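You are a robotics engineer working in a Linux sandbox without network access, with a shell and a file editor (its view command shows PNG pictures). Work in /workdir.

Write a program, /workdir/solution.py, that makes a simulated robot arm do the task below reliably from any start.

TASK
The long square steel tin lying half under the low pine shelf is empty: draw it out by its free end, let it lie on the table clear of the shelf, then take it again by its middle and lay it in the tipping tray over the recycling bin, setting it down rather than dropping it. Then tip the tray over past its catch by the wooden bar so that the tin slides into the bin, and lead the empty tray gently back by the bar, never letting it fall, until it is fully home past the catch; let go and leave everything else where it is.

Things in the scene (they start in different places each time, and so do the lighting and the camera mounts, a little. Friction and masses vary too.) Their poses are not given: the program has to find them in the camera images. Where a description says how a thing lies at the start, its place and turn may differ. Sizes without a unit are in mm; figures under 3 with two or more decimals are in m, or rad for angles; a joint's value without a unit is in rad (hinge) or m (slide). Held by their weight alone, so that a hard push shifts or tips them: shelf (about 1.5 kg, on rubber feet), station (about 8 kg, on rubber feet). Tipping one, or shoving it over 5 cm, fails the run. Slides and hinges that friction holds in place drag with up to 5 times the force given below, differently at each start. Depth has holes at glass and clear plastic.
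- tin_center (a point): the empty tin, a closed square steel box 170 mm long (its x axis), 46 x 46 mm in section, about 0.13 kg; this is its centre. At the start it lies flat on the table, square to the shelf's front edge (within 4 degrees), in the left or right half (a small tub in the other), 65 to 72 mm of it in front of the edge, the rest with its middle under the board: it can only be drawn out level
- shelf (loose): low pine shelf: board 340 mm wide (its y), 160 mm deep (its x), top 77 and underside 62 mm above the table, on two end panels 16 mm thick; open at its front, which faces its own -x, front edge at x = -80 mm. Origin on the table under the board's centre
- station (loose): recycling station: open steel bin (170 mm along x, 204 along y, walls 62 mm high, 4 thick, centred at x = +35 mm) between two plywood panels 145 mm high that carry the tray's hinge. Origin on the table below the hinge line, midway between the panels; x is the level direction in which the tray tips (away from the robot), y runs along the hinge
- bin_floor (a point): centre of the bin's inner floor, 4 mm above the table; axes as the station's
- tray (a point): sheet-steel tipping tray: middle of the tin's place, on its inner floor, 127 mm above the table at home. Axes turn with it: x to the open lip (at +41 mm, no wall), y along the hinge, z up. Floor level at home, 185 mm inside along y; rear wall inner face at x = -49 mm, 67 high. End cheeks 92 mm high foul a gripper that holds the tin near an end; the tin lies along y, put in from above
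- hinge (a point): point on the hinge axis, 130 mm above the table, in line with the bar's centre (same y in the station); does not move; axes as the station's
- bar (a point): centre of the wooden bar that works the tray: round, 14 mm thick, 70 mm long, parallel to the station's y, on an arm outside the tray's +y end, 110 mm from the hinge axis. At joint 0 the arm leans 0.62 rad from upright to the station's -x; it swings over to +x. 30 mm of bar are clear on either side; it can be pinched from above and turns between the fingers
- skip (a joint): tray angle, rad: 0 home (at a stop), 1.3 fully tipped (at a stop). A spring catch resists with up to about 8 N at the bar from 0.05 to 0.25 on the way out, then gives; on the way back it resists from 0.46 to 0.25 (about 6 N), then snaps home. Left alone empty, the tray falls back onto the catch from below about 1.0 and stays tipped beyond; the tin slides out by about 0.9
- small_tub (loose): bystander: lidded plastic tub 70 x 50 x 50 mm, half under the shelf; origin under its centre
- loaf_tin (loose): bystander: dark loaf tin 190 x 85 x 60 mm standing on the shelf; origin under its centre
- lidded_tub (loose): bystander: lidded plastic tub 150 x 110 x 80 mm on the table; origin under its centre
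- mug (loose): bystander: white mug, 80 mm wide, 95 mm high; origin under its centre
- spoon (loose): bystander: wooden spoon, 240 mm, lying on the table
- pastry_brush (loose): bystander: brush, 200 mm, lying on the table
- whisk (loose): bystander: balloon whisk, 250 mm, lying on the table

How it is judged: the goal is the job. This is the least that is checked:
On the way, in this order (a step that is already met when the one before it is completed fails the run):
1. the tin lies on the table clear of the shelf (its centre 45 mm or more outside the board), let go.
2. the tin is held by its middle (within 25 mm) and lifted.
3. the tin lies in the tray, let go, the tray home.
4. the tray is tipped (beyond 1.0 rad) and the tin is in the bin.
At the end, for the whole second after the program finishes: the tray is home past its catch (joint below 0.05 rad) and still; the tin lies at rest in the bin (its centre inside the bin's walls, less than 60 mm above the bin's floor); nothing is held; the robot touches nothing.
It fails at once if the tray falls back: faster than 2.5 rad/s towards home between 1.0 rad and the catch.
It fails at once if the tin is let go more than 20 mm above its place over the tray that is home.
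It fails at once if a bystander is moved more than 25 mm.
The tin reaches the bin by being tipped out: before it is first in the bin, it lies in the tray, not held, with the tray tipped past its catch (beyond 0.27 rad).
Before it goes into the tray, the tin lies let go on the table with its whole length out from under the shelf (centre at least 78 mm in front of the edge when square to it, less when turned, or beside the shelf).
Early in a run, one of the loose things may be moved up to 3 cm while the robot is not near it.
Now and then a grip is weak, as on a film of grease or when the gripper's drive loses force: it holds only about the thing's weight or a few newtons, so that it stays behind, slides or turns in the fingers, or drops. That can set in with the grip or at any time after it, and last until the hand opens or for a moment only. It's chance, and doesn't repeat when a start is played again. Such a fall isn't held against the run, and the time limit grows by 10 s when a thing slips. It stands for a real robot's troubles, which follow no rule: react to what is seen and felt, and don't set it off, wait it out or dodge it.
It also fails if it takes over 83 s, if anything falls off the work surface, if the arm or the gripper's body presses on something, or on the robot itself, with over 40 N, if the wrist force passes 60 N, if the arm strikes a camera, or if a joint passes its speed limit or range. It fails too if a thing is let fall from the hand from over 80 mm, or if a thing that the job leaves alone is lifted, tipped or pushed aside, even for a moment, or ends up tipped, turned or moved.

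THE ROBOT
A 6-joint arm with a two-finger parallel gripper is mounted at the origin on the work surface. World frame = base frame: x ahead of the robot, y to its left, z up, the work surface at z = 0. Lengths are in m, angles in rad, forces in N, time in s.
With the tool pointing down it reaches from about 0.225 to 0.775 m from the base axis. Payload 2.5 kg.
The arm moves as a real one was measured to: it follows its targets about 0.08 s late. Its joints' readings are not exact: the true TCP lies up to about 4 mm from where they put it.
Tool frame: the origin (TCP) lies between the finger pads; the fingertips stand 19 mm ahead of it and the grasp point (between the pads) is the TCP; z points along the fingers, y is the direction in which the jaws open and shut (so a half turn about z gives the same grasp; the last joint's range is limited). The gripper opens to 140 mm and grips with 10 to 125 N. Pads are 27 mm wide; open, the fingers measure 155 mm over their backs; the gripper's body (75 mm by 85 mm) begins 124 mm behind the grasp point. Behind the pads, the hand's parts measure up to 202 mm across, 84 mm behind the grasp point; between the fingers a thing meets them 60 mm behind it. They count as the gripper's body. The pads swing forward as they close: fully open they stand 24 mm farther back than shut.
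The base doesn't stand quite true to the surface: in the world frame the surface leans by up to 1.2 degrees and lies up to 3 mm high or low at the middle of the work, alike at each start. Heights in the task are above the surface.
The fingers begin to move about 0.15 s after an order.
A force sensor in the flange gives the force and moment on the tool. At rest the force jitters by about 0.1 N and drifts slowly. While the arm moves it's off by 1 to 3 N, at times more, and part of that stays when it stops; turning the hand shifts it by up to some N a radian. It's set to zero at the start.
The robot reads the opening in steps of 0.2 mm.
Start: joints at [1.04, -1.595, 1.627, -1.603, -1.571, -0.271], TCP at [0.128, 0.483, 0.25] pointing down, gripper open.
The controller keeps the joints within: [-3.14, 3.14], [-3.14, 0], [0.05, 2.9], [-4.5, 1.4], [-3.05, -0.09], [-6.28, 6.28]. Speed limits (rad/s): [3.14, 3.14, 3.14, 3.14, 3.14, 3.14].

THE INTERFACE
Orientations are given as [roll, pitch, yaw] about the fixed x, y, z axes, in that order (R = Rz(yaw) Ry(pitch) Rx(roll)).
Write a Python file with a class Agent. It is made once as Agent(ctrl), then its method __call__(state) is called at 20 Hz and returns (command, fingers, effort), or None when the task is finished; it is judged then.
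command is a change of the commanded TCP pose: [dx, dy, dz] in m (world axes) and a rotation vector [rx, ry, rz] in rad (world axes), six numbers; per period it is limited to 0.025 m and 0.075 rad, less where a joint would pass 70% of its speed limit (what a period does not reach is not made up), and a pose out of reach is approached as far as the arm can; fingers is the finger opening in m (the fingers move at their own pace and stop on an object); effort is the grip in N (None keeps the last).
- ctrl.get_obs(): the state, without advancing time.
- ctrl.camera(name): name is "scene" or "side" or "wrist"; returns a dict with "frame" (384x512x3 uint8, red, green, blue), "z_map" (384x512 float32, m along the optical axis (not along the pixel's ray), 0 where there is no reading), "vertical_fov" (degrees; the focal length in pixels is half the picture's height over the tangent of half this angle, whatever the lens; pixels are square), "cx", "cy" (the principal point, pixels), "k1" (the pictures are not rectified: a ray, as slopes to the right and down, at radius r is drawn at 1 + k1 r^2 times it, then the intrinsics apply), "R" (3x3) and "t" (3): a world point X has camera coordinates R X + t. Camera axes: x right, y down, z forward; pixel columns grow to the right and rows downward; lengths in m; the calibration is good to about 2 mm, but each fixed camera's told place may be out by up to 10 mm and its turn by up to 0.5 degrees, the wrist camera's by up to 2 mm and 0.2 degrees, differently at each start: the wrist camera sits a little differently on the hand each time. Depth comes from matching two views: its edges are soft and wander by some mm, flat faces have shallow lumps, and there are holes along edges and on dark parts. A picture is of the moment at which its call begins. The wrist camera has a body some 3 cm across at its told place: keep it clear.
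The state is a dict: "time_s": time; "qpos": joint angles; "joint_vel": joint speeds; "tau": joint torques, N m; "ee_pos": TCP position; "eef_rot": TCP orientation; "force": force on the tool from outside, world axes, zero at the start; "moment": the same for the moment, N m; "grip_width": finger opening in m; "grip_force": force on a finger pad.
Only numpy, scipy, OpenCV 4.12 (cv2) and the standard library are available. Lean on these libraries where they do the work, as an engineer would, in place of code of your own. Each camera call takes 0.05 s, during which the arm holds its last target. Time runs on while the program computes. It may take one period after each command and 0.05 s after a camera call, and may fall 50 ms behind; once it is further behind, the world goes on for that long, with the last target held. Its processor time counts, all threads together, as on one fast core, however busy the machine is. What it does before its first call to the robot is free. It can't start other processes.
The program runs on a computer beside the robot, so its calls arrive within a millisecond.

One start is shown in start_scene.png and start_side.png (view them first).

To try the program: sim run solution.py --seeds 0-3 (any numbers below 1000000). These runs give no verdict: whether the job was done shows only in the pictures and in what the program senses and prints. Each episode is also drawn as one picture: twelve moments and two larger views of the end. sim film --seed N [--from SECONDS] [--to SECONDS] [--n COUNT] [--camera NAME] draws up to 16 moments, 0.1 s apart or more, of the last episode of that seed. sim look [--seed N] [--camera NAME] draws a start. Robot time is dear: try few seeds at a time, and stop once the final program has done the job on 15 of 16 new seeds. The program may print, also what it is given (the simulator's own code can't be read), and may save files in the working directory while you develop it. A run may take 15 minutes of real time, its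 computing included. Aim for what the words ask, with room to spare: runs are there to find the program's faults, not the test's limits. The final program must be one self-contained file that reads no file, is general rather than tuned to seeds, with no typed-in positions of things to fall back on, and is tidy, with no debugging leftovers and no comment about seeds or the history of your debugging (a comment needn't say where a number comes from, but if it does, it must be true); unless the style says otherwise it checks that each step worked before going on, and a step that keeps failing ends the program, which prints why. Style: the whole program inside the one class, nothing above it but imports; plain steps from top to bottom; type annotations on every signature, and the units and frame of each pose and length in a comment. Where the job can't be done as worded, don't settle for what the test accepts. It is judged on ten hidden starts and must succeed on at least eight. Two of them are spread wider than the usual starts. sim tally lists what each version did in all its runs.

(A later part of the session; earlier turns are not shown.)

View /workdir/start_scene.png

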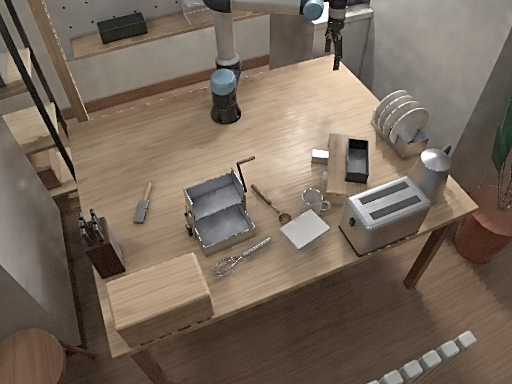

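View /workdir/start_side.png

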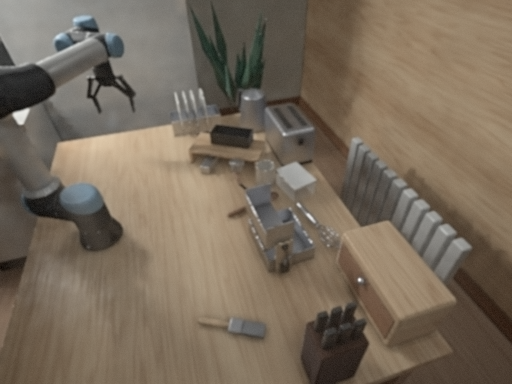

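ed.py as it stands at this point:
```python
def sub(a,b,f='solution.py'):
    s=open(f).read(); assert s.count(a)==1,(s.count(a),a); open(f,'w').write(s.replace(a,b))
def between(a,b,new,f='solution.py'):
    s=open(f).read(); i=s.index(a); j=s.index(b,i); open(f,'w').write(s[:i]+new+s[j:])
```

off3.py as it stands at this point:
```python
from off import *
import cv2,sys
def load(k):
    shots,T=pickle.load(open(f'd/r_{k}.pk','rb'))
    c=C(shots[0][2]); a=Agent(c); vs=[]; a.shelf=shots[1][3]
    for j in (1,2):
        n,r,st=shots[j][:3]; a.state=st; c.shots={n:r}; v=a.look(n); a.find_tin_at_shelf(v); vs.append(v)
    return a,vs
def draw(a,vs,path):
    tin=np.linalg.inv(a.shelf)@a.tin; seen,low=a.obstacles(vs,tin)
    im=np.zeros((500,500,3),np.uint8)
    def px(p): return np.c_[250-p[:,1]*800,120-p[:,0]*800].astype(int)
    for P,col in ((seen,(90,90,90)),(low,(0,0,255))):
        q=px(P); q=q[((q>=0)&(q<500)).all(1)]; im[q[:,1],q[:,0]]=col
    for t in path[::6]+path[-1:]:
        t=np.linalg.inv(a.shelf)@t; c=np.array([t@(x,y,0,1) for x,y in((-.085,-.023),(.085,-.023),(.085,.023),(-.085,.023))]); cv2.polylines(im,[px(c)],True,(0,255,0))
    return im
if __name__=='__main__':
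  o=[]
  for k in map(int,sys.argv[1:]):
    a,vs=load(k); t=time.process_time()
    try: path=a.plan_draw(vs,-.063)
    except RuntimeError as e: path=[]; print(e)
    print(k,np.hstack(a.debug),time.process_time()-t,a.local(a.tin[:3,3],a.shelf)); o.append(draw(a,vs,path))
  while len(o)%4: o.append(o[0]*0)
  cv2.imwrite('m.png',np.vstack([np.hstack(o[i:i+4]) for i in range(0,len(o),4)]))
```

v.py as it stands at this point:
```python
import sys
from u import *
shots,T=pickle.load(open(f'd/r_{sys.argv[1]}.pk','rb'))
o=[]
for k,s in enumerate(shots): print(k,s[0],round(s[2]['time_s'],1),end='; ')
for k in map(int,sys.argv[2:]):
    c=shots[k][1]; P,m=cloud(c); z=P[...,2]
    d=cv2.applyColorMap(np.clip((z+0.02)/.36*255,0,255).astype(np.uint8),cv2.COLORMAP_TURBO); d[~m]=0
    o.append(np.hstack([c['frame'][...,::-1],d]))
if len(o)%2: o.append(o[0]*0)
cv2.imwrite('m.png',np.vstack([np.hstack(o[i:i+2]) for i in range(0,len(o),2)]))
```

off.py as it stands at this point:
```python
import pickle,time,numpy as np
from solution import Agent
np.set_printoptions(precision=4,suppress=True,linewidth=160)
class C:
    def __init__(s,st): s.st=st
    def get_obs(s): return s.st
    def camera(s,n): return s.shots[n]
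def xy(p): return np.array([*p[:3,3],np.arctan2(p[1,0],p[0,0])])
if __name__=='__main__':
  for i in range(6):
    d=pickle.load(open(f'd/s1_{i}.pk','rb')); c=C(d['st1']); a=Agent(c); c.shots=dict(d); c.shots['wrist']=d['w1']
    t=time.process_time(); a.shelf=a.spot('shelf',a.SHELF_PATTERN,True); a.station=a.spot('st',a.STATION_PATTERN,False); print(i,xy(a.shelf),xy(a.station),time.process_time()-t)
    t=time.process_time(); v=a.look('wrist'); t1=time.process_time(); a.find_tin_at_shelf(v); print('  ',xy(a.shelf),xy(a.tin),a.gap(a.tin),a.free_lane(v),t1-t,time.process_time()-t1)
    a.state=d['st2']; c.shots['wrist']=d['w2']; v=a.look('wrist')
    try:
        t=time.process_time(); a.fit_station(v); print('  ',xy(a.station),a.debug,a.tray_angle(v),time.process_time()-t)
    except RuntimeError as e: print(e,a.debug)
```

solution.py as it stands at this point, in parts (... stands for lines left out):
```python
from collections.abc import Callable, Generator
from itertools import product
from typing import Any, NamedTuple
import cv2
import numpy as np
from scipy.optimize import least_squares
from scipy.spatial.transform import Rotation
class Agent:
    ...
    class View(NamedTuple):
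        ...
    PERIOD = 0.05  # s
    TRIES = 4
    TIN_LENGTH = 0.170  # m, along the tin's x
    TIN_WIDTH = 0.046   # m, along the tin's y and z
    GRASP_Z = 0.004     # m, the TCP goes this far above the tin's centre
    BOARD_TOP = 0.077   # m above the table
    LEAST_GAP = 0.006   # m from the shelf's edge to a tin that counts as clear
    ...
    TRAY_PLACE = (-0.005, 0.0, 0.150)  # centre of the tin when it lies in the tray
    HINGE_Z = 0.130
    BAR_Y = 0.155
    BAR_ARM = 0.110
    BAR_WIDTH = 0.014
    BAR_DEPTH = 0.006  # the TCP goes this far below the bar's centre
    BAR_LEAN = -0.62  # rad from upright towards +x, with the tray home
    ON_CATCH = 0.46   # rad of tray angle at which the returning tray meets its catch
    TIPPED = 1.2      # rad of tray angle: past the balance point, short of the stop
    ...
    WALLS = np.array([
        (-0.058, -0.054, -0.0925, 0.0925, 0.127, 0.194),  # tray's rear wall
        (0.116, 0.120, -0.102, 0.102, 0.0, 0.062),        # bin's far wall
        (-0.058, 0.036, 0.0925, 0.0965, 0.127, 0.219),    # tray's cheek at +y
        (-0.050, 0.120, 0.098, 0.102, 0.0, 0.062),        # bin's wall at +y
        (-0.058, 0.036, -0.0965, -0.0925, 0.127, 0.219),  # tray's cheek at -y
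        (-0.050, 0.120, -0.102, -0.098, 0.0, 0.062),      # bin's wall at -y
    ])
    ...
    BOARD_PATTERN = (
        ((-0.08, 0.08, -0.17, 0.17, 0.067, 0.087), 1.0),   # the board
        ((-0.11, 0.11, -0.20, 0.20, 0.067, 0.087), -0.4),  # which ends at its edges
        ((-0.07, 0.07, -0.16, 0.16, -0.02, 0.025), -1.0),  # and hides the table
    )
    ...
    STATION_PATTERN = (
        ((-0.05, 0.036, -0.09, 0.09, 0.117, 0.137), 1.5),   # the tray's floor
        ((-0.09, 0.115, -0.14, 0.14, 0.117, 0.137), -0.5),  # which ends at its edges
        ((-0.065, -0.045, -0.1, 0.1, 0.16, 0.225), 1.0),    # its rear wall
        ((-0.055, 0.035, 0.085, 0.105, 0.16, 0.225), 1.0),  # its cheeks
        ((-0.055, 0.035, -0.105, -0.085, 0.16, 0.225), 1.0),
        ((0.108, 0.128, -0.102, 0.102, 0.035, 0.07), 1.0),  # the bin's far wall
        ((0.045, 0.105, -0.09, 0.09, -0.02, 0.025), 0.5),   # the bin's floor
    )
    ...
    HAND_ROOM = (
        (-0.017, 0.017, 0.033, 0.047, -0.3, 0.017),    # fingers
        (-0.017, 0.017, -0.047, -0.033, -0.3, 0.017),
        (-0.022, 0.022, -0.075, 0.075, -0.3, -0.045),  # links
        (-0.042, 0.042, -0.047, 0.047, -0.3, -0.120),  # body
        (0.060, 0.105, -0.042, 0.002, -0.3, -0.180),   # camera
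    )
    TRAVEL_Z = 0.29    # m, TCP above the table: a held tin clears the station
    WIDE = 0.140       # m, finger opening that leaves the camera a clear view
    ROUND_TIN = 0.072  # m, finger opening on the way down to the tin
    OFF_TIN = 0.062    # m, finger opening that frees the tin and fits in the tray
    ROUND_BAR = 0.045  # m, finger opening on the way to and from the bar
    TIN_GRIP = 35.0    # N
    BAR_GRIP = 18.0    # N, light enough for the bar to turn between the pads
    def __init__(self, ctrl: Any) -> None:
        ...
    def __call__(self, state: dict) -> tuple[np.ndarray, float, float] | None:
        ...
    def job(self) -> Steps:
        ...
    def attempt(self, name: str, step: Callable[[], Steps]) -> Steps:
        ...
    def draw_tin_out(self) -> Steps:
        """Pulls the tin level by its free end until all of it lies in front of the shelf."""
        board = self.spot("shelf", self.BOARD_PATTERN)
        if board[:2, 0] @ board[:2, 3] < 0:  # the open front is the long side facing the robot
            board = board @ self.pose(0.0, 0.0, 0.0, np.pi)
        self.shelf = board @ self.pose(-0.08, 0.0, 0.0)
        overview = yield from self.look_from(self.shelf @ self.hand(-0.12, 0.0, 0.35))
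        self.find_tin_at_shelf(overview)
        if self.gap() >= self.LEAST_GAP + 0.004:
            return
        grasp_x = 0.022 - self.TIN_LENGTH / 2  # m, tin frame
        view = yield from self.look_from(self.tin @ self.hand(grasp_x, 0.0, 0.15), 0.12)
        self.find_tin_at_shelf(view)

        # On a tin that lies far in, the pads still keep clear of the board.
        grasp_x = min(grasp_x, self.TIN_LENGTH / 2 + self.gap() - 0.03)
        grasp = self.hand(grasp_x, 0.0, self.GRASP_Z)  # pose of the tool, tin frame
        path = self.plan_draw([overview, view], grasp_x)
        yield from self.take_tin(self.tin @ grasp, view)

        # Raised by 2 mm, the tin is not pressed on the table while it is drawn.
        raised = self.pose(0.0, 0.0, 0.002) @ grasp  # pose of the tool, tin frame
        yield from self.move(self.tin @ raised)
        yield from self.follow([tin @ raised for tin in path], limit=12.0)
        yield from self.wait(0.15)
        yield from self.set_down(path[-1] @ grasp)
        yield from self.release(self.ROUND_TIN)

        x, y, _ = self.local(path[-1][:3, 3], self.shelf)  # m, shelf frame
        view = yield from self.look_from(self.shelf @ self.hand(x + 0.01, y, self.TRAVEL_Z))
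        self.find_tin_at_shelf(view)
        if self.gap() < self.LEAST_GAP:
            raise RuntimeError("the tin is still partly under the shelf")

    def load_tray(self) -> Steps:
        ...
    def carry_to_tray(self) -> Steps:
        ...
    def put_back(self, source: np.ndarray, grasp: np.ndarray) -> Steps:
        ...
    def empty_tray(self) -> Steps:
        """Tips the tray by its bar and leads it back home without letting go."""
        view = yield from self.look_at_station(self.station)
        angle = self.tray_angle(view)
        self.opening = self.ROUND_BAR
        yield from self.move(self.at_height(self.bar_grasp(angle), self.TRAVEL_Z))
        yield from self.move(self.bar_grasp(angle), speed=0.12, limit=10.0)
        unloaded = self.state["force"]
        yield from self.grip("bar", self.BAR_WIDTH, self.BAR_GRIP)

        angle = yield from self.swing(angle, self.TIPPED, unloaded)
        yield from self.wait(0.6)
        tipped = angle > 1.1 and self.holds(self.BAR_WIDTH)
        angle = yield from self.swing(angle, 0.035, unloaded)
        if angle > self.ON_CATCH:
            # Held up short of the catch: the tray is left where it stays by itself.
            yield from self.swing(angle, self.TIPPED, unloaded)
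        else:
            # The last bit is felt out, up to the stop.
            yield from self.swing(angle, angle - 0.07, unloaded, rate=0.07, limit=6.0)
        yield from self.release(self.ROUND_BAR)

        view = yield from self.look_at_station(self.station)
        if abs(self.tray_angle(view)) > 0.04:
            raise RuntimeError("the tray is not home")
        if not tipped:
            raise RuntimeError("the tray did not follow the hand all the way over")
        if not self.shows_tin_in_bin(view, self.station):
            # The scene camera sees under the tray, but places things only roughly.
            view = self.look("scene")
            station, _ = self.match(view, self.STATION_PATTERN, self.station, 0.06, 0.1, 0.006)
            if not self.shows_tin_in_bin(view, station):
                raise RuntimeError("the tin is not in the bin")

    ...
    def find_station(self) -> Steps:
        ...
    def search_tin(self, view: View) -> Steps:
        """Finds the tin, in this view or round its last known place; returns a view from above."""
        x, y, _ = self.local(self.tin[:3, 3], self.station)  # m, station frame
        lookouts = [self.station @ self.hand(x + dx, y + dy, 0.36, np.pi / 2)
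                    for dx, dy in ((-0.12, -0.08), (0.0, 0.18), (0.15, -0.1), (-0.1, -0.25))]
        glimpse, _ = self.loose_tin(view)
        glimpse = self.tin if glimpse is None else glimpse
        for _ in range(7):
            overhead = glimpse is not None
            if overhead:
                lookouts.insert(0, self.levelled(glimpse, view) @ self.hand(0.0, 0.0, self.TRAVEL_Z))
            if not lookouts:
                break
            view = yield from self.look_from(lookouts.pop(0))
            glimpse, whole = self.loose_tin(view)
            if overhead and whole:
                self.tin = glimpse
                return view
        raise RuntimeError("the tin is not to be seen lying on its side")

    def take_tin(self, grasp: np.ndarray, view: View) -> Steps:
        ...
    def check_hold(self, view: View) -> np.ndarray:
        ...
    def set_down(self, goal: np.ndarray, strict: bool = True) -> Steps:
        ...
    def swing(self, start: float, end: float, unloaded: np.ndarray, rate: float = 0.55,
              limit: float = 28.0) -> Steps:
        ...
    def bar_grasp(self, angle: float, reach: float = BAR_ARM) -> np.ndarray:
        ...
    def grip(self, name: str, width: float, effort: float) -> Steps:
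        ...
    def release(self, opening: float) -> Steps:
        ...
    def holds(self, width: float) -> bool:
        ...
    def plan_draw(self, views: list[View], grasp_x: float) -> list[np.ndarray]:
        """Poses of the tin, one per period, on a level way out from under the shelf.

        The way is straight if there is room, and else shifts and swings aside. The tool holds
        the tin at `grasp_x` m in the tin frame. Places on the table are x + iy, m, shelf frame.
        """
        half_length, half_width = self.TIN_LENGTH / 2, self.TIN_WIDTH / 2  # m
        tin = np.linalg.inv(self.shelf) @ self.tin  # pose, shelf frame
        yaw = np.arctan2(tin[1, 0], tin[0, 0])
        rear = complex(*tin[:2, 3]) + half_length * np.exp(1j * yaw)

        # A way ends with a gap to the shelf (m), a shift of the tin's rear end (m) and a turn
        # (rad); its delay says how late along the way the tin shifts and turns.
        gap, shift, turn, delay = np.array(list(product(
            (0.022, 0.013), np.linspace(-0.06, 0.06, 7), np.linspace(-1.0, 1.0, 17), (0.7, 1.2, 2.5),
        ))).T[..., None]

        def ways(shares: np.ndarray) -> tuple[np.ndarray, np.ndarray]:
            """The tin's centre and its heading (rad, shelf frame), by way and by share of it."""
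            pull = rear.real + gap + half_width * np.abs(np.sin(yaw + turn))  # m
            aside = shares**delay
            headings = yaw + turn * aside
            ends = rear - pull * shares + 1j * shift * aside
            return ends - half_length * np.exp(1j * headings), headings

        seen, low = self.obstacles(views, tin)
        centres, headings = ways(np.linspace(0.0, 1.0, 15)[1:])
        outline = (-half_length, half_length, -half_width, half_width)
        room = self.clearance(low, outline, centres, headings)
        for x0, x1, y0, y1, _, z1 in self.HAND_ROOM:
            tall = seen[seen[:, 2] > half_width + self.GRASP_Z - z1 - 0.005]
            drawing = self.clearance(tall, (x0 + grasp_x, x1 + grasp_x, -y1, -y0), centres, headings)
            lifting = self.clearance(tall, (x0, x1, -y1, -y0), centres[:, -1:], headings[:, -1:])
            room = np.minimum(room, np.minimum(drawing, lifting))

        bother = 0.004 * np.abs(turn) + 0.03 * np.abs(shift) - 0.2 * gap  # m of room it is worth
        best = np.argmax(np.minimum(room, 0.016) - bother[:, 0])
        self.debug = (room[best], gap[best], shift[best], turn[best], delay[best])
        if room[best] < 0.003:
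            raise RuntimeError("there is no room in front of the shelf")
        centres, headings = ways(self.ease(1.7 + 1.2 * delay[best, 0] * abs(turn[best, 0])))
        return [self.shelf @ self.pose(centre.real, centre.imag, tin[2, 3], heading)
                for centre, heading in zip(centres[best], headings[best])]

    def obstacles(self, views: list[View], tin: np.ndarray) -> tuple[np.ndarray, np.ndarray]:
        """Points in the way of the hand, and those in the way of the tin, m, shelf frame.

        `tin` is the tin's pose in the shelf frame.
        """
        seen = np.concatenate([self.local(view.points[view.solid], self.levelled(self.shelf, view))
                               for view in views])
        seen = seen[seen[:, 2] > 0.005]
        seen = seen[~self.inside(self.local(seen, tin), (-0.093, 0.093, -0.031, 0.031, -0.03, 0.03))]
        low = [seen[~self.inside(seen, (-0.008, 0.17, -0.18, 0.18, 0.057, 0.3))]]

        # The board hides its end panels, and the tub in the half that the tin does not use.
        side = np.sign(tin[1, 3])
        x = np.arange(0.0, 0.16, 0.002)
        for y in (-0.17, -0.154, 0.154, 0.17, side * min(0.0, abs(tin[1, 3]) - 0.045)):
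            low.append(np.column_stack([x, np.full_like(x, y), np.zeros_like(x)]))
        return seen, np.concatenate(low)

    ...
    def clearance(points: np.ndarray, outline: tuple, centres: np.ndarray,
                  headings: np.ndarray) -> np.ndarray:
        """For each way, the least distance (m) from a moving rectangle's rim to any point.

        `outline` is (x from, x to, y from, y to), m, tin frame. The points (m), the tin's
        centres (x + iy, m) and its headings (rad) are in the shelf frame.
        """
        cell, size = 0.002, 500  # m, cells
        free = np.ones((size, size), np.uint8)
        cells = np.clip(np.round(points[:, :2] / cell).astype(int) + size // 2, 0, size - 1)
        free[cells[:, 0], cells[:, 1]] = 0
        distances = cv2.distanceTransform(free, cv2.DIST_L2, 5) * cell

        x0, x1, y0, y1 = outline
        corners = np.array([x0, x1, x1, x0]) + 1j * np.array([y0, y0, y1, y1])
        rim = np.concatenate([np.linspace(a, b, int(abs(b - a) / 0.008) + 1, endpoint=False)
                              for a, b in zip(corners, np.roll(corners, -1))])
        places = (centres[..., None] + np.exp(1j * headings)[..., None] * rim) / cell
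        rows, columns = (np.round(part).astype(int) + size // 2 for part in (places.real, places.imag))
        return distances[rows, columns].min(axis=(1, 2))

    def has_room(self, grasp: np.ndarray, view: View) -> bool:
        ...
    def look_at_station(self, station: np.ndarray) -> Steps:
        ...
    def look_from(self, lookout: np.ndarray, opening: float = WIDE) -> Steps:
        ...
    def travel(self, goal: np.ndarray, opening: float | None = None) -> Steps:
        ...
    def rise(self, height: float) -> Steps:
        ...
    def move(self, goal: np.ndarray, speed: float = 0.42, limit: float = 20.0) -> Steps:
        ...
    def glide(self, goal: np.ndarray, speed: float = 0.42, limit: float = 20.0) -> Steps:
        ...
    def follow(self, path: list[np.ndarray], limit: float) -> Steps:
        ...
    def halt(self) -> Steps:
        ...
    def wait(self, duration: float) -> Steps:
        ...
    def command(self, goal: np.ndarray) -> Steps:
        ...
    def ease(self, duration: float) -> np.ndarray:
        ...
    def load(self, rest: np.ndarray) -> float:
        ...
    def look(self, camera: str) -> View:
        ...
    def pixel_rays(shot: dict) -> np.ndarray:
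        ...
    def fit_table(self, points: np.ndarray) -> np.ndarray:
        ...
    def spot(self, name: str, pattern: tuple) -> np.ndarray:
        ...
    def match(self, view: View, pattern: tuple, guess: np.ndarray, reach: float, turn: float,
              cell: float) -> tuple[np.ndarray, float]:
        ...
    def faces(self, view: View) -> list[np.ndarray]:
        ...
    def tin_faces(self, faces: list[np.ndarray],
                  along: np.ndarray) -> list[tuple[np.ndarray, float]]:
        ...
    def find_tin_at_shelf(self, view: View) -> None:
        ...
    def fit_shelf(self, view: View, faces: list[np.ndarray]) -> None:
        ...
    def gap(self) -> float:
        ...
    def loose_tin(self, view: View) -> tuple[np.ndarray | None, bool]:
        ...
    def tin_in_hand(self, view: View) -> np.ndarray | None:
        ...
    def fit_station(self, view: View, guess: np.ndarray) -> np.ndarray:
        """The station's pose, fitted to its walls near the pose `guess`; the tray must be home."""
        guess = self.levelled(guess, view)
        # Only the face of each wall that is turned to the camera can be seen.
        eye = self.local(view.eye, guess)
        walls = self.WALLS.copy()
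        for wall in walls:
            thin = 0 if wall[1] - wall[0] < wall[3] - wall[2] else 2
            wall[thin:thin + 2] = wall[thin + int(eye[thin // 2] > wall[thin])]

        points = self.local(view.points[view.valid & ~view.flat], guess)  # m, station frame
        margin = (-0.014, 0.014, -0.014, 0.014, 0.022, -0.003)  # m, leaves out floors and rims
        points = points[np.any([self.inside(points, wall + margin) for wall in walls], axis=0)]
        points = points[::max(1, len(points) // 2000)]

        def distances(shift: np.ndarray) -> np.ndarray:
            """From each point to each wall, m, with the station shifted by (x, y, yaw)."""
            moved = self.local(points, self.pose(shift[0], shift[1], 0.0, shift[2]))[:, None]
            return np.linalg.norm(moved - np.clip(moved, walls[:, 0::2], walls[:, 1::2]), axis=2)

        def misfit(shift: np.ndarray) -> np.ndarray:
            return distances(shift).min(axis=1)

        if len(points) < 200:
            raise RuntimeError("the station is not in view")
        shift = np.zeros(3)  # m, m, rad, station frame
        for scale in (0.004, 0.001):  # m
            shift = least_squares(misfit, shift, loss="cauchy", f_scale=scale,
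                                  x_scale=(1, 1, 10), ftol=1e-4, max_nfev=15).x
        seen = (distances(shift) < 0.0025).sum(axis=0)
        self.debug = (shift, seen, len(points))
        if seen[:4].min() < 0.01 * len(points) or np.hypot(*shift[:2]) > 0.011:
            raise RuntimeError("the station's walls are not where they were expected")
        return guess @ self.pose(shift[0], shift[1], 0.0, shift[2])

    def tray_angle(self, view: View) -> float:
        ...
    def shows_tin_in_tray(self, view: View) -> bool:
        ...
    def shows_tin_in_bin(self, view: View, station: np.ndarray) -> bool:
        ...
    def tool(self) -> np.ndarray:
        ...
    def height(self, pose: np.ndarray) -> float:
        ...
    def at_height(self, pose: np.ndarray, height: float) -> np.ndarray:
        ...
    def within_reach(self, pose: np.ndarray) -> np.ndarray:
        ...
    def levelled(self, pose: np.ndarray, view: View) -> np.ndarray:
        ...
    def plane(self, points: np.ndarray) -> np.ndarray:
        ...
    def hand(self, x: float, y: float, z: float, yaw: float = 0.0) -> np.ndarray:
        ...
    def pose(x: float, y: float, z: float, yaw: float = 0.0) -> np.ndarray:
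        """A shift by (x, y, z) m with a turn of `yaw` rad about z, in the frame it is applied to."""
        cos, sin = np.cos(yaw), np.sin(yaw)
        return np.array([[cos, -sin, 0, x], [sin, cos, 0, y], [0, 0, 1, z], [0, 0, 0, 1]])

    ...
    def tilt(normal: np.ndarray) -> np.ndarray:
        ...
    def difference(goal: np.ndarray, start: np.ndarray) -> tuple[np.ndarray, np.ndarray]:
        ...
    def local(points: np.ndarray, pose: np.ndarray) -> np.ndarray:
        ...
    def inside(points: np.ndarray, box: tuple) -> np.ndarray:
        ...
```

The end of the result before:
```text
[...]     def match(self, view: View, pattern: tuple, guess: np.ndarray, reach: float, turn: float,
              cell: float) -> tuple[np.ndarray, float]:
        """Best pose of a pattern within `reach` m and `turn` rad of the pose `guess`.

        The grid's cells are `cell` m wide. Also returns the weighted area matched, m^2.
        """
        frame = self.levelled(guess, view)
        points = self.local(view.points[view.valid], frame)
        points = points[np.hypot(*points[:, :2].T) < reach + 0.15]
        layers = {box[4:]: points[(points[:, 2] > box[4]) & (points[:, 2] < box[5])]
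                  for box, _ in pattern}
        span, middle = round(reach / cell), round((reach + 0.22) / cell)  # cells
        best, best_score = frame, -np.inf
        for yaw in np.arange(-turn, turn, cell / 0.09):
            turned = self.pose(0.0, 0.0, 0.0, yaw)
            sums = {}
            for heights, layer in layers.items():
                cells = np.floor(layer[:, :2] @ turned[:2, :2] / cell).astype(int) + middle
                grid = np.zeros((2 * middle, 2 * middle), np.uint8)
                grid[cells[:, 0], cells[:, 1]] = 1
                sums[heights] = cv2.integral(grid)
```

```bash
cd /workdir; python3 - <<'E'
from ed import *
sub("        self.debug = (room[best], gap[best], shift[best], turn[best], delay[best])\n","")
sub("        self.debug = (shift, seen, len(points))\n","")
sub("        yield from self.release(self.ROUND_BAR)\n","        yield from self.release(self.state[\"grip_width\"] + self.ROUND_BAR - self.BAR_WIDTH)\n")
sub("""                lookouts.insert(0, self.levelled(glimpse, view) @ self.hand(0.0, 0.0, self.TRAVEL_Z))
""","""                above = self.levelled(glimpse, view) @ self.hand(0.0, 0.0, self.TRAVEL_Z)
                lookouts.insert(0, above)
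""")
sub("""        gap, shift, turn, delay = np.array(list(product(
            (0.022, 0.013), np.linspace(-0.06, 0.06, 7), np.linspace(-1.0, 1.0, 17), (0.7, 1.2, 2.5),
        ))).T[..., None]
""","""        options = product((0.022, 0.013), np.linspace(-0.06, 0.06, 7),
                          np.linspace(-1.0, 1.0, 17), (0.7, 1.2, 2.5))
        gap, shift, turn, delay = np.array(list(options)).T[..., None]
""")
sub("""            drawing = self.clearance(tall, (x0 + grasp_x, x1 + grasp_x, -y1, -y0), centres, headings)
            lifting = self.clearance(tall, (x0, x1, -y1, -y0), centres[:, -1:], headings[:, -1:])
""","""            at_end, at_middle = (x0 + grasp_x, x1 + grasp_x, -y1, -y0), (x0, x1, -y1, -y0)
            drawing = self.clearance(tall, at_end, centres, headings)
            lifting = self.clearance(tall, at_middle, centres[:, -1:], headings[:, -1:])
""")
sub("""        seen = seen[seen[:, 2] > 0.005]
        seen = seen[~self.inside(self.local(seen, tin), (-0.093, 0.093, -0.031, 0.031, -0.03, 0.03))]
        low = [seen[~self.inside(seen, (-0.008, 0.17, -0.18, 0.18, 0.057, 0.3))]]
""","""        tin_itself = (-0.093, 0.093, -0.031, 0.031, -0.03, 0.03)  # m, tin frame
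        board_and_above = (-0.008, 0.17, -0.18, 0.18, 0.057, 0.3)  # m, shelf frame
        seen = seen[(seen[:, 2] > 0.005) & ~self.inside(self.local(seen, tin), tin_itself)]
        low = [seen[~self.inside(seen, board_and_above)]]
""")
sub("""        free = np.ones((size, size), np.uint8)
        cells = np.clip(np.round(points[:, :2] / cell).astype(int) + size // 2, 0, size - 1)
        free[cells[:, 0], cells[:, 1]] = 0
""","""
        def index(metres: np.ndarray) -> np.ndarray:
            return np.clip(np.round(metres / cell).astype(int) + size // 2, 0, size - 1)

        free = np.ones((size, size), np.uint8)
        free[index(points[:, 0]), index(points[:, 1])] = 0
""")
sub("""        places = (centres[..., None] + np.exp(1j * headings)[..., None] * rim) / cell
        rows, columns = (np.round(part).astype(int) + size // 2 for part in (places.real, places.imag))
        return distances[rows, columns].min(axis=(1, 2))
""","""        places = centres[..., None] + np.exp(1j * headings)[..., None] * rim
        return distances[index(places.real), index(places.imag)].min(axis=(1, 2))
""")
sub('"""A shift by (x, y, z) m with a turn of `yaw` rad about z, in the frame it is applied to."""','"""The pose at (x, y, z) m, turned `yaw` rad about z, in the frame it is applied to."""')
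sub("import sys\nsrc=open('solution.py').read().replace('class Agent:','class Base:')","""import sys
src=open('solution.py').read().replace('class Agent:','class Base:')
src=src.replace("        if room[best] <","        self.debug = (room[best], gap[best], shift[best], turn[best], delay[best])\\n        if room[best] <").replace("        if seen[:4].min()","        self.debug = (shift, seen, len(points))\\n        if seen[:4].min()")""",'mk.py')
E
cat > x_s.txt <<'E'
class Agent(Logged):
    TRIES=1
    def find_tin_at_shelf(s,v): Base.find_tin_at_shelf(s,v)
    def take_tin(s,g,v):
        s.P('shelf',xy(s.shelf),'gap %.0f'%(s.gap()*1e3),'y %.0f'%(s.local(s.tin[:3,3],s.shelf)[1]*1e3),s.has_room(g,v),'station',xy(s.spot('st',s.STATION_PATTERN)))
        raise RuntimeError('x'); yield
E
python3 mk.py x_s.txt; sim run dev.py --seeds 100-119 | grep -v -e peaks -e printed -e Stopped -e 'out: x' -e drawn | cut -c1-170
```

```text
seed 100: ran (6.97 s, 1.62 s of it while the program computed)
      5.2 plan [30.  22.   0.   0.   0.7]
      5.2 shelf [506.  261.8  -8.4  53.4] gap -103 y -61 True station [ 507.8 -186.6    6.3    3.4]
    saved 19
seed 101: ran (6.88 s, 1.53 s of it while the program computed)
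      5.1 plan [32.  22.   0.   0.   0.7]
      5.1 shelf [418.1 199.4  -9.6  57.3] gap -104 y -67 True station [ 571.3 -311.3   -2.8    3.4]
    saved 18
seed 102: ran (6.47 s, 1.23 s of it while the program computed)
      4.7 plan [ 17.2  22.    0.  -14.3   0.7]
      4.7 shelf [502.7 287.9 -11.2  55.3] gap -106 y -63 True station [ 562.2 -191.6    2.8    8.4]
    saved 20
seed 103: ran (6.97 s, 1.67 s of it while the program computed)
      5.1 plan [30.  22.   0.   0.   0.7]
      5.1 shelf [452.9 217.  -10.7  56. ] gap -104 y 58 True station [ 449.2 -246.   -15.6   -1.7]
    saved 17
seed 104: ran (7.02 s, 1.37 s of it while the program computed)
      5.2 plan [17.2 22.  20.  -7.2  0.7]
      5.2 shelf [530.4 182.9  -7.4  66. ] gap -104 y -65 True station [ 446.9 -374.7   -6.5    3.4]
    saved 21
seed 105: ran (6.87 s, 1.38 s of it while the program computed)
      5.0 plan [28.4 22.   0.   0.   0.7]
      5.0 shelf [465.6 195.4  -8.5  61.1] gap -105 y 60 True station [ 554.7 -167.8    7.2    3.4]
    saved 22
seed 106: ran (6.37 s, 1.02 s of it while the program computed)
      4.6 plan [26.  22.   0.   0.   0.7]
      4.6 shelf [538.6 289.4  -7.8  55.6] gap -108 y 64 True station [ 512.7 -247.7    3.8   -1.7]
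    saved 23
seed 107: ran (6.15 s, 0.75 s of it while the program computed)
      4.4 plan [34.  22.   0.   0.   0.7]
      4.4 shelf [501.2 278.6 -10.3  71.5] gap -100 y -65 True station [ 446.  -358.8  -11.5    3.4]
    saved 24
seed 108: ran (5.52 s, 0.47 s of it while the program computed)
      3.6 plan [32.  22.   0.   0.   0.7]
      3.6 shelf [458.1 341.  -10.6  68.9] gap -103 y 63 True station [ 474.1 -346.9    3.2   -6.8]
    saved 25
seed 109: ran (6.65 s, 1.2 s of it while the program computed)
      4.9 plan [30.  22.   0.   0.   0.7]
      4.9 shelf [531.6 253.5  -7.8  62.4] gap -106 y 66 True station [ 471.  -229.5   -8.4    8.4]
    saved 27
seed 110: ran (5.78 s, 0.48 s of it while the program computed)
      4.0 plan [34.  22.   0.   0.   0.7]
      4.0 shelf [434.8 207.1  -9.   64.9] gap -101 y -59 True station [ 502.9 -327.7  -20.7   -1.7]
    saved 26
seed 111: ran (6.1 s, 0.6 s of it while the program computed)
      4.5 plan [20.  22.   0.   0.   0.7]
      4.5 shelf [483.8 184.2  -9.1  59.6] gap -101 y 61 True station [ 468.1 -142.4   -6.4   -1.7]
    saved 28
seed 112: ran (5.86 s, 0.61 s of it while the program computed)
      4.0 plan [32.  22.   0.   0.   0.7]
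      4.0 shelf [491.3 293.6  -9.3  54.5] gap -102 y 63 True station [ 490.2 -234.4    1.   -11.9]
    saved 29
seed 113: ran (5.92 s, 0.33 s of it while the program computed)
      4.3 plan [ 25.6  22.    0.  -21.5   0.7]
      4.3 shelf [483.4 183.1  -9.2  68.6] gap -106 y -64 True station [ 558.9 -313.2    0.5   -1.7]
    saved 30
seed 114: ran (5.92 s, 0.53 s of it while the program computed)
      4.1 plan [26.  22.   0.   0.   0.7]
      4.1 shelf [540.6 255.   -9.7  60.3] gap -107 y 59 True station [ 532.6 -337.4    9.3    3.4]
    saved 31
seed 115: ran (5.67 s, 0.22 s of it while the program computed)
      4.1 plan [32.4 22.   0.   0.   0.7]
      4.1 shelf [556.3 294.  -10.8  56.4] gap -101 y -64 True station [ 458.5 -345.2   -5.7   -6.8]
    saved 32
seed 116: ran (6.05 s, 0.5 s of it while the program computed)
      4.2 plan [30.  22.   0.   0.   0.7]
      4.2 shelf [492.6 166.3  -8.6  60.9] gap -103 y 62 True station [ 531.1 -253.   -10.7    8.5]
    saved 33
seed 117: ran (6.02 s, 0.57 s of it while the program computed)
      4.1 plan [30.  22.   0.   0.   0.7]
      4.1 shelf [530.2 257.5  -9.4  65.5] gap -105 y -64 True station [ 544.9 -226.5    0.7   -6.8]
    saved 34
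seed 118: stopped at 4.02 s: the force at the wrist passed 60 N (4.02 s, 0.15 s of it while the program computed)
seed 119: ran (5.75 s, 0.35 s of it while the program computed)
      4.0 plan [28.  22.   0.   0.   0.7]
      4.0 shelf [479.9 227.3  -8.2  56. ] gap -107 y 66 True station [ 438.6 -339.3    5.1    8.4]
    saved 35
20 run
```

```bash
cd /workdir; ls -t pics | grep _118; sim film --seed 118 --from 2.5 --to 4.1 --n 8 --camera side; sim film --seed 118 --from 2.3 --to 4.1 --n 8 --camera wrist; cp pics/$(ls -t pics | grep film.*_118|head -1) m.png; ls -t pics | head -3
```

View /workdir/m.png

```text
film_45_118.png
picture: /workdir/pics/part_3_118.png
picture: /workdir/pics/part_4_118.png
part_4_118.png
part_3_118.png
film_45_119.png
```

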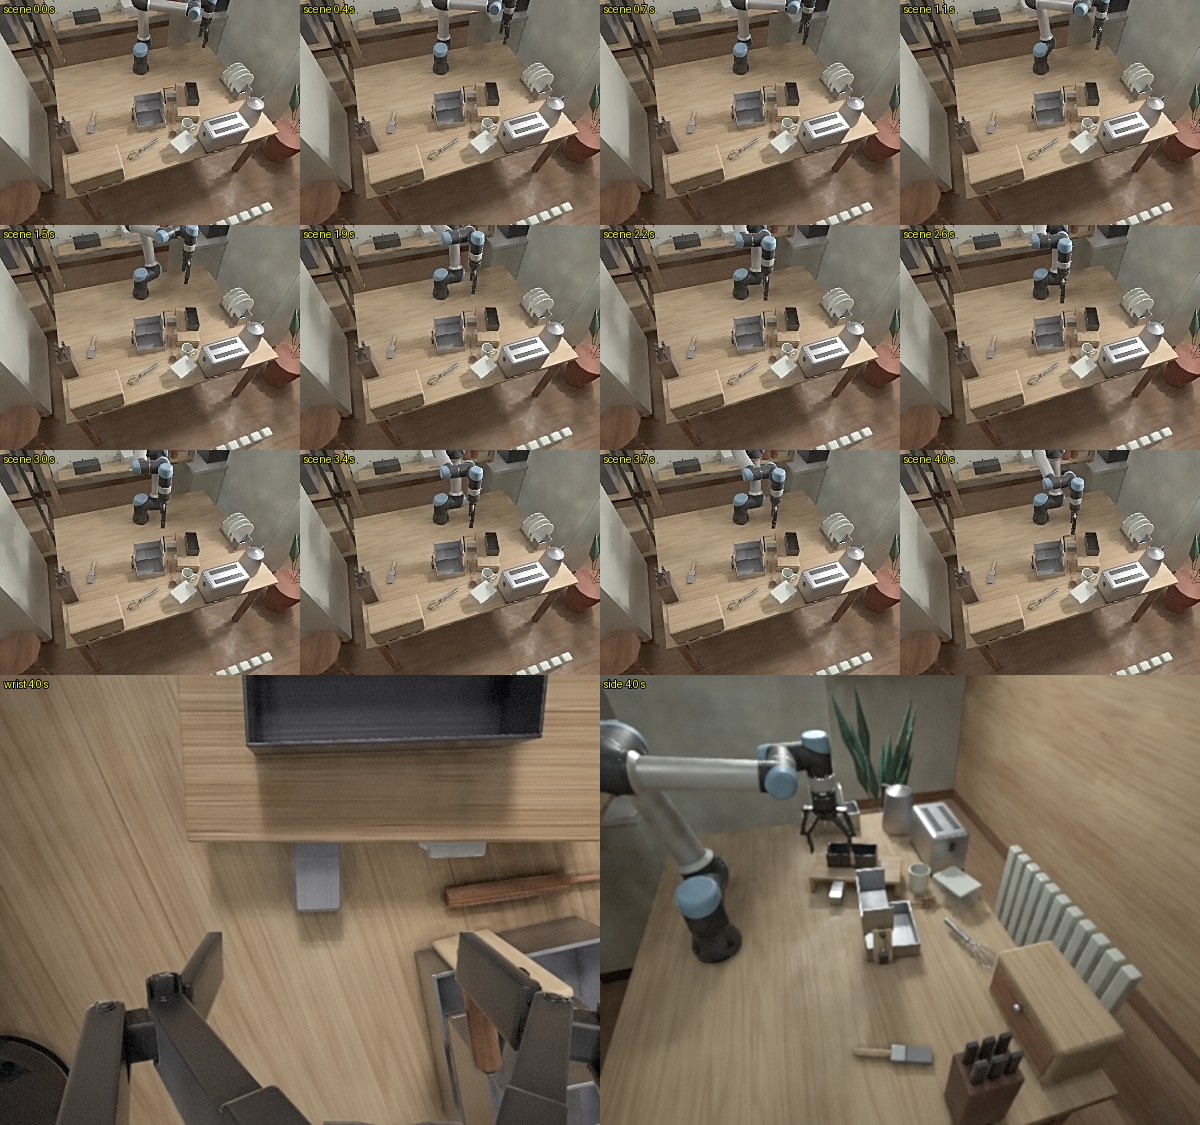

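```bash
cd /workdir; python3 - <<'E'
from ed import *
sub("""        view = yield from self.look_from(self.tin @ self.hand(grasp_x, 0.0, 0.15), 0.12)
""","""        above = self.at_height(self.tin @ self.hand(grasp_x, 0.0, 0.0), self.TRAVEL_Z)
        view = yield from self.look_from(above)
""")
E
python3 mk.py x_s.txt; sim run dev.py --seeds 118 | cut -c1-170; python3 v.py 36 1 2; cp m.png m0.png; python3 off3.py 36 28 20 21 30 19 23 33
```

View /workdir/m0.png

View /workdir/m.png

```text
seed 118: ran (5.56 s, 0.56 s of it while the program computed)
  peaks (forces smoothed over 0.04 s; joint_speed as a share of its limit): {'wrist_N': 1.47, 'joint_speed': 0.37}
  printed:
      3.8 plan [ 15.2  22.   40.  -50.1   0.7]
      3.8 room [0, 0, 496, 0, 0]
      3.8 shelf [479.  132.3 -10.5  69.7] gap -103 y 65 False station [ 494.9 -107.8  -11.7   -6.8]
    3.8 s, trying to draw the tin out: x
    Stopped: could not draw the tin out in 1 tries.
    saved 36
seed 118 drawn, picture: /workdir/pics/film_46_118.png
1 run
0 scene 0.0; 1 wrist 2.8; 2 wrist 3.8; 3 scene 3.8; 
Traceback (most recent call last):
  File "/workdir/off3.py", line 24, in <module>
    print(k,np.hstack(a.debug),time.process_time()-t,a.local(a.tin[:3,3],a.shelf)); o.append(draw(a,vs,path))
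                      ^^^^^^^
AttributeError: 'Agent' object has no attribute 'debug'
```

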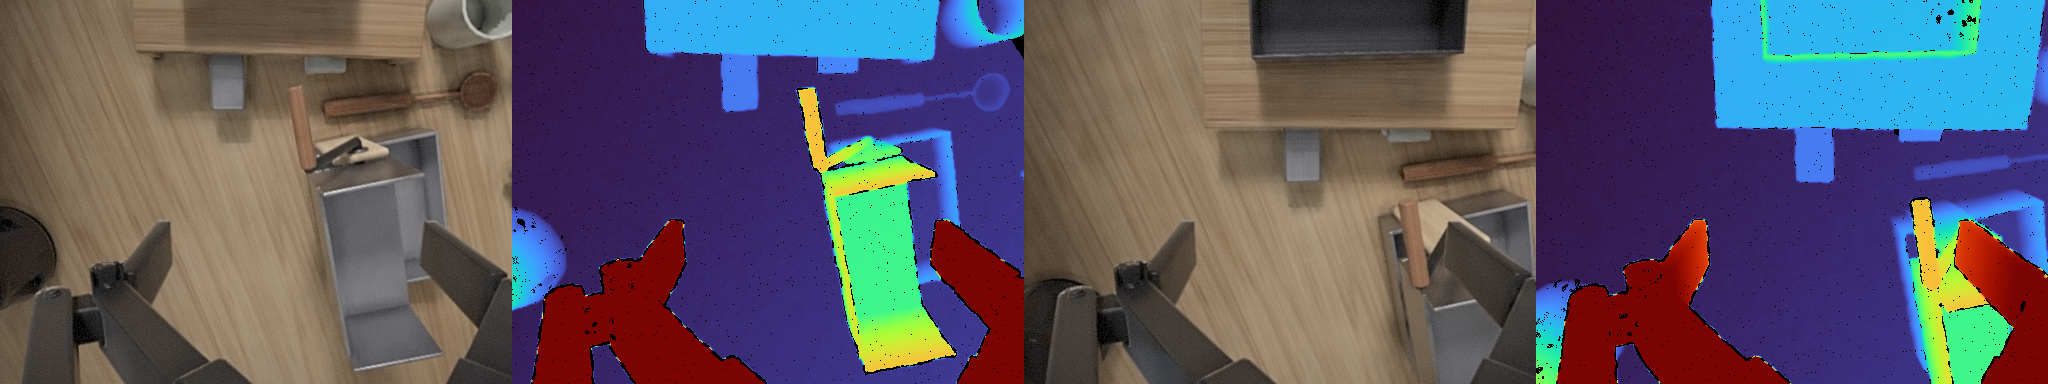

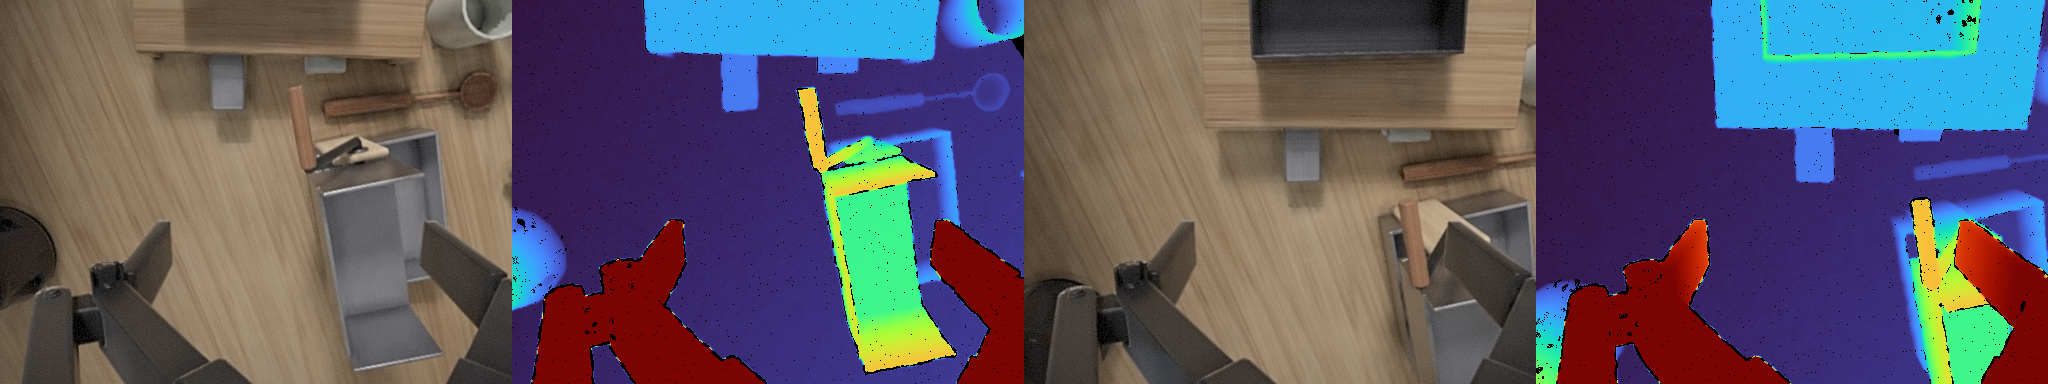

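```bash
cd /workdir; sed -i 's/from solution import Agent/from dev import Base as Agent/' off.py; python3 off3.py 36 28 20 21 30 19 23 33; cat > mc.py <<'E'
from off import *
import sys
from scipy.spatial import cKDTree
A=Agent
def box(b,step=.004,faces='top sides'):
    g=np.stack(np.meshgrid(*[np.linspace(b[2*i],b[2*i+1],max(2,int((b[2*i+1]-b[2*i])/(step,step,.008)[i])+1)) for i in range(3)],indexing='ij'),-1)
    m=np.zeros(g.shape[:3],bool); m[[0,-1]]=1; m[:,[0,-1]]=1; m[:,:,-1]=1
    return g[m]
ST=np.vstack([box(w) for w in A.WALLS]+[box((-.05,-.046,-.1,.1,0,.062)),box((-.071,-.057,.12,.19,.2125,.2265),.002),box((-.035,.035,.102,.112,0,.145)),box((-.058,.036,-.09,.09,.123,.127))]+[box((x-.005,x+.005,.115,.125,z-.005,z+.005)) for x,z in zip(np.linspace(0,-.064,12),np.linspace(.13,.22,12))])
SH=np.vstack([box((0,.16,-.17,.17,.062,.077)),box((0,.16,.154,.17,0,.06)),box((0,.16,-.17,-.154,0,.06)),box((.05,.135,-.095,.095,.077,.137))])
SP=np.vstack([box((-.12,0,-.009,.009,0,.016)),box((0,.07,-.004,.004,0,.008)),box((.07,.12,-.025,.025,0,.012))])
def T(p,P): return P@p[:3,:3].T+p[:3,3]
def scene(rng,k):
    u=lambda c,h: c+h*k*rng.uniform(-1,1)
    while 1:
        shelf=A.pose(u(.535,.08),u(.31,.105),0,u(1.06,.2))@A.pose(-.08,0,0); st=A.pose(u(.52,.1),u(-.25,.14),0,u(0,.2))
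        s=rng.choice([-1,1]); tin=shelf@A.pose(.017,s*.062,.023,rng.uniform(-.06,.06))
        a=np.vstack([T(shelf,SH),T(shelf,box((-.025,.04,-s*.055-.025,-s*.055+.025,0,.05)))]); b=T(st,ST); t=T(tin,box((-.085,.085,-.023,.023,-.023,.023)))
        sp=T(A.pose(u(.58,.05),u(.05,.05),0,u(-.05,.2)),SP)
        lo=lambda P: P[P[:,2]<.08][::3,:2]
        d=lambda P,Q: cKDTree(lo(P)).query(lo(Q))[0].min()
        if min(d(np.vstack([a,t]),b),d(np.vstack([a,t,b]),sp))>.012: return shelf,st,tin,np.vstack([a,b,sp])
def agent(shelf,st,tin,P):
    a=A.__new__(A); a.shelf=shelf; a.tin=tin; a.station=st; a.table=np.eye(4); m=np.ones(len(P),bool)
    return a,A.View(np.eye(4),np.zeros(3),P,m,m,m)
if __name__=='__main__':
  for k in (1,1.5):
    rng=np.random.default_rng(0); R=[]
    for i in range(150):
        a,v=agent(*scene(rng,k)); g=a.tin@a.hand(-.063,0,.004); Q=a.local(v.points,g)
        room=sum(a.inside(Q,b).sum() for b in a.HAND_ROOM)<3
        try: a.plan_draw([v],-.063); ok=1
        except RuntimeError: ok=0
        R.append((room,ok,a.debug[0],abs(a.debug[3])>0))
    R=np.array(R); print(k,'descent blocked',1-R[:,0].mean(),'no plan',1-R[:,1].mean(),'either',1-(R[:,0]*R[:,1]).mean(),'tight',((R[:,2]<.008)&(R[:,1]>0)).mean(),'turned',R[:,3].mean())
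E
OMP_NUM_THREADS=1 python3 mc.py
```

View /workdir/m.png

```text
36 [ 0.0152  0.022   0.04   -0.875   0.7   ] 0.5324667639999998 [0.0174 0.065  0.023 ]
28 [0.02  0.022 0.    0.    0.7  ] 0.5722945620000002 [0.0153 0.0606 0.023 ]
20 [ 0.0172  0.022   0.     -0.25    0.7   ] 0.5571878579999998 [ 0.0209 -0.0629  0.023 ]
21 [ 0.0172  0.022   0.02   -0.125   0.7   ] 0.4621737700000006 [ 0.0177 -0.0649  0.023 ]
30 [ 0.0256  0.022   0.     -0.375   0.7   ] 0.5448668780000006 [ 0.0206 -0.0639  0.023 ]
19 [0.03  0.022 0.    0.    0.7  ] 0.4289996449999993 [ 0.0177 -0.0612  0.023 ]
23 [0.026 0.022 0.    0.    0.7  ] 0.44405055000000004 [0.0221 0.0641 0.023 ]
33 [0.03  0.022 0.    0.    0.7  ] 0.44688590600000033 [0.017  0.0618 0.023 ]
Traceback (most recent call last):
  File "/workdir/mc.py", line 35, in <module>
    R=np.array(R); print(k,'descent blocked',1-R[:,0].mean(),'no plan',1-R[:,1].mean(),'either',1-(R[:,0]*R[:,1]).mean(),'tight',((R[:,2]<.008)&(R[:,1]>0)).mean(),'turned',R[:,3].mean())
ValueError: setting an array element with a sequence. The requested array has an inhomogeneous shape after 2 dimensions. The detected shape was (150, 4) + inhomogeneous part.
```

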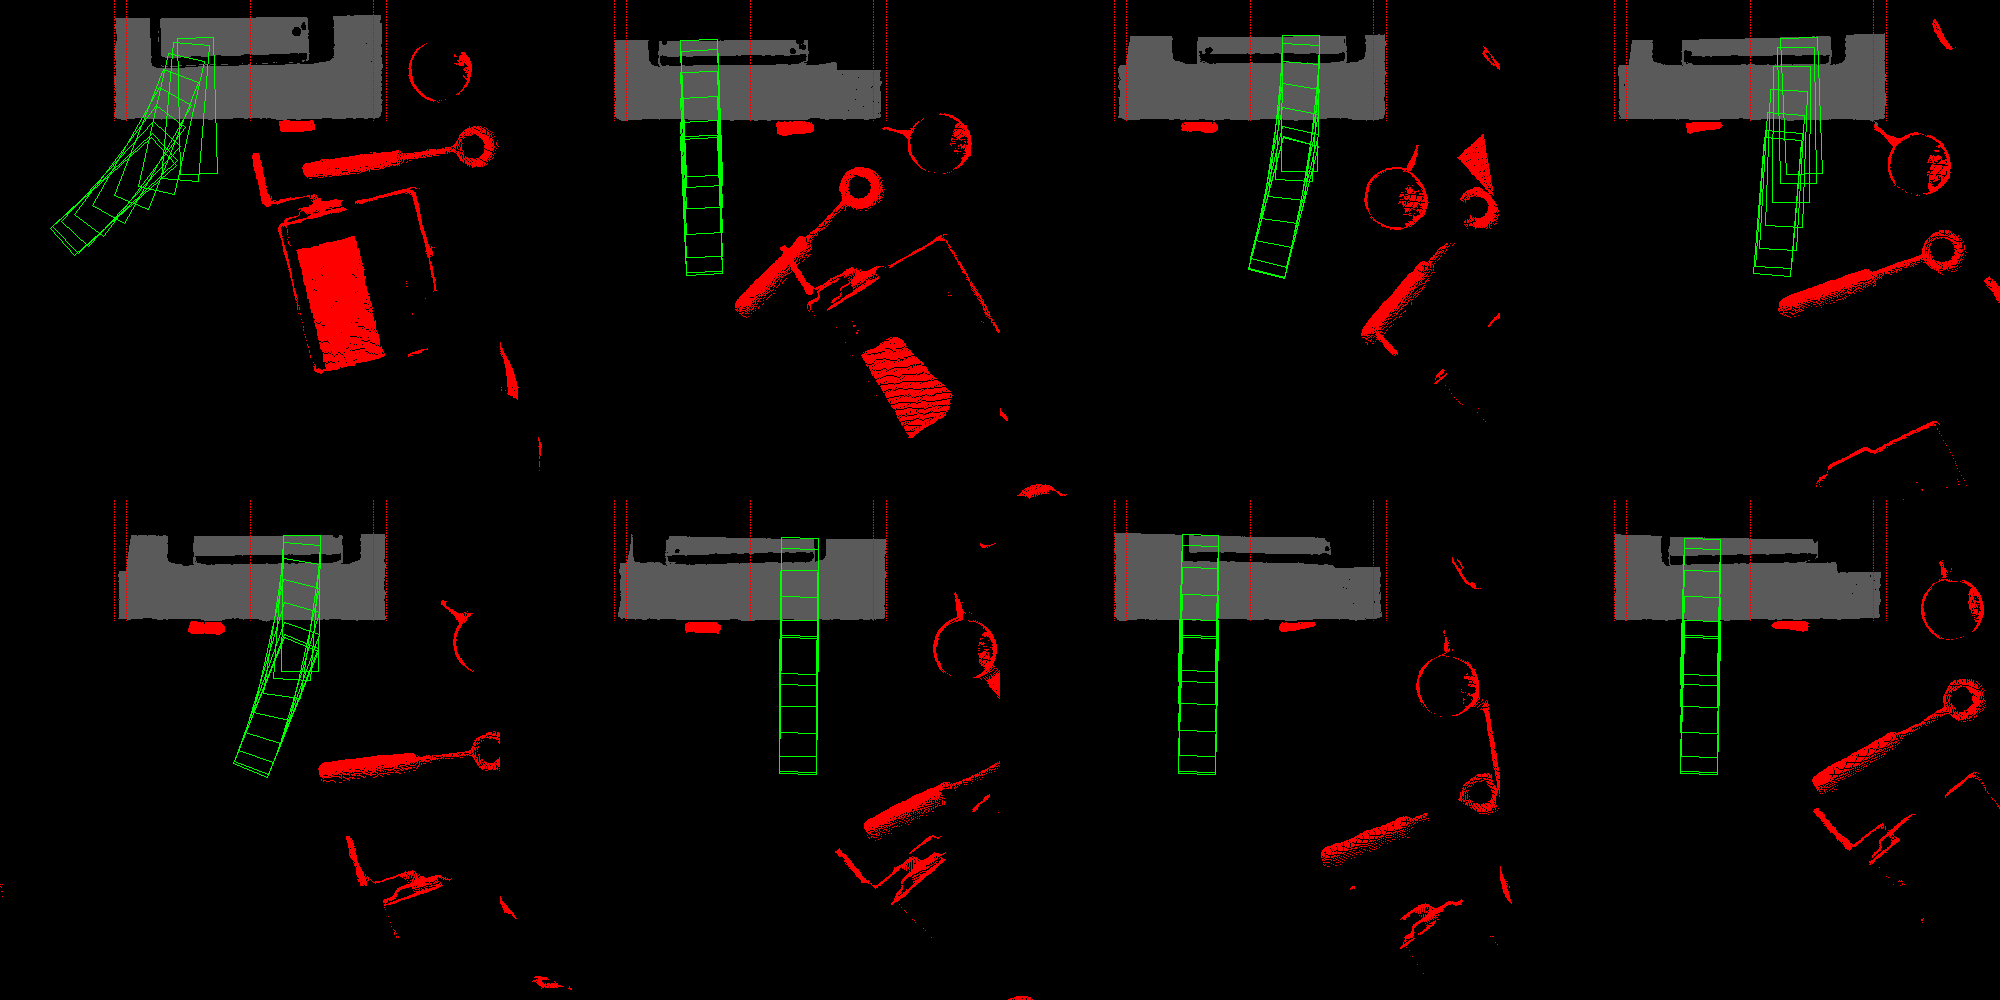

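```bash
cd /workdir; sed -i 's/abs(a.debug\[3\])>0/abs(a.debug[3][0])>0/' mc.py; OMP_NUM_THREADS=1 python3 mc.py
```

```text
1 descent blocked 0.0 no plan 0.033333333333333326 either 0.033333333333333326 tight 0.013333333333333334 turned 0.29333333333333333
1.5 descent blocked 0.0 no plan 0.040000000000000036 either 0.040000000000000036 tight 0.02 turned 0.25333333333333335
```

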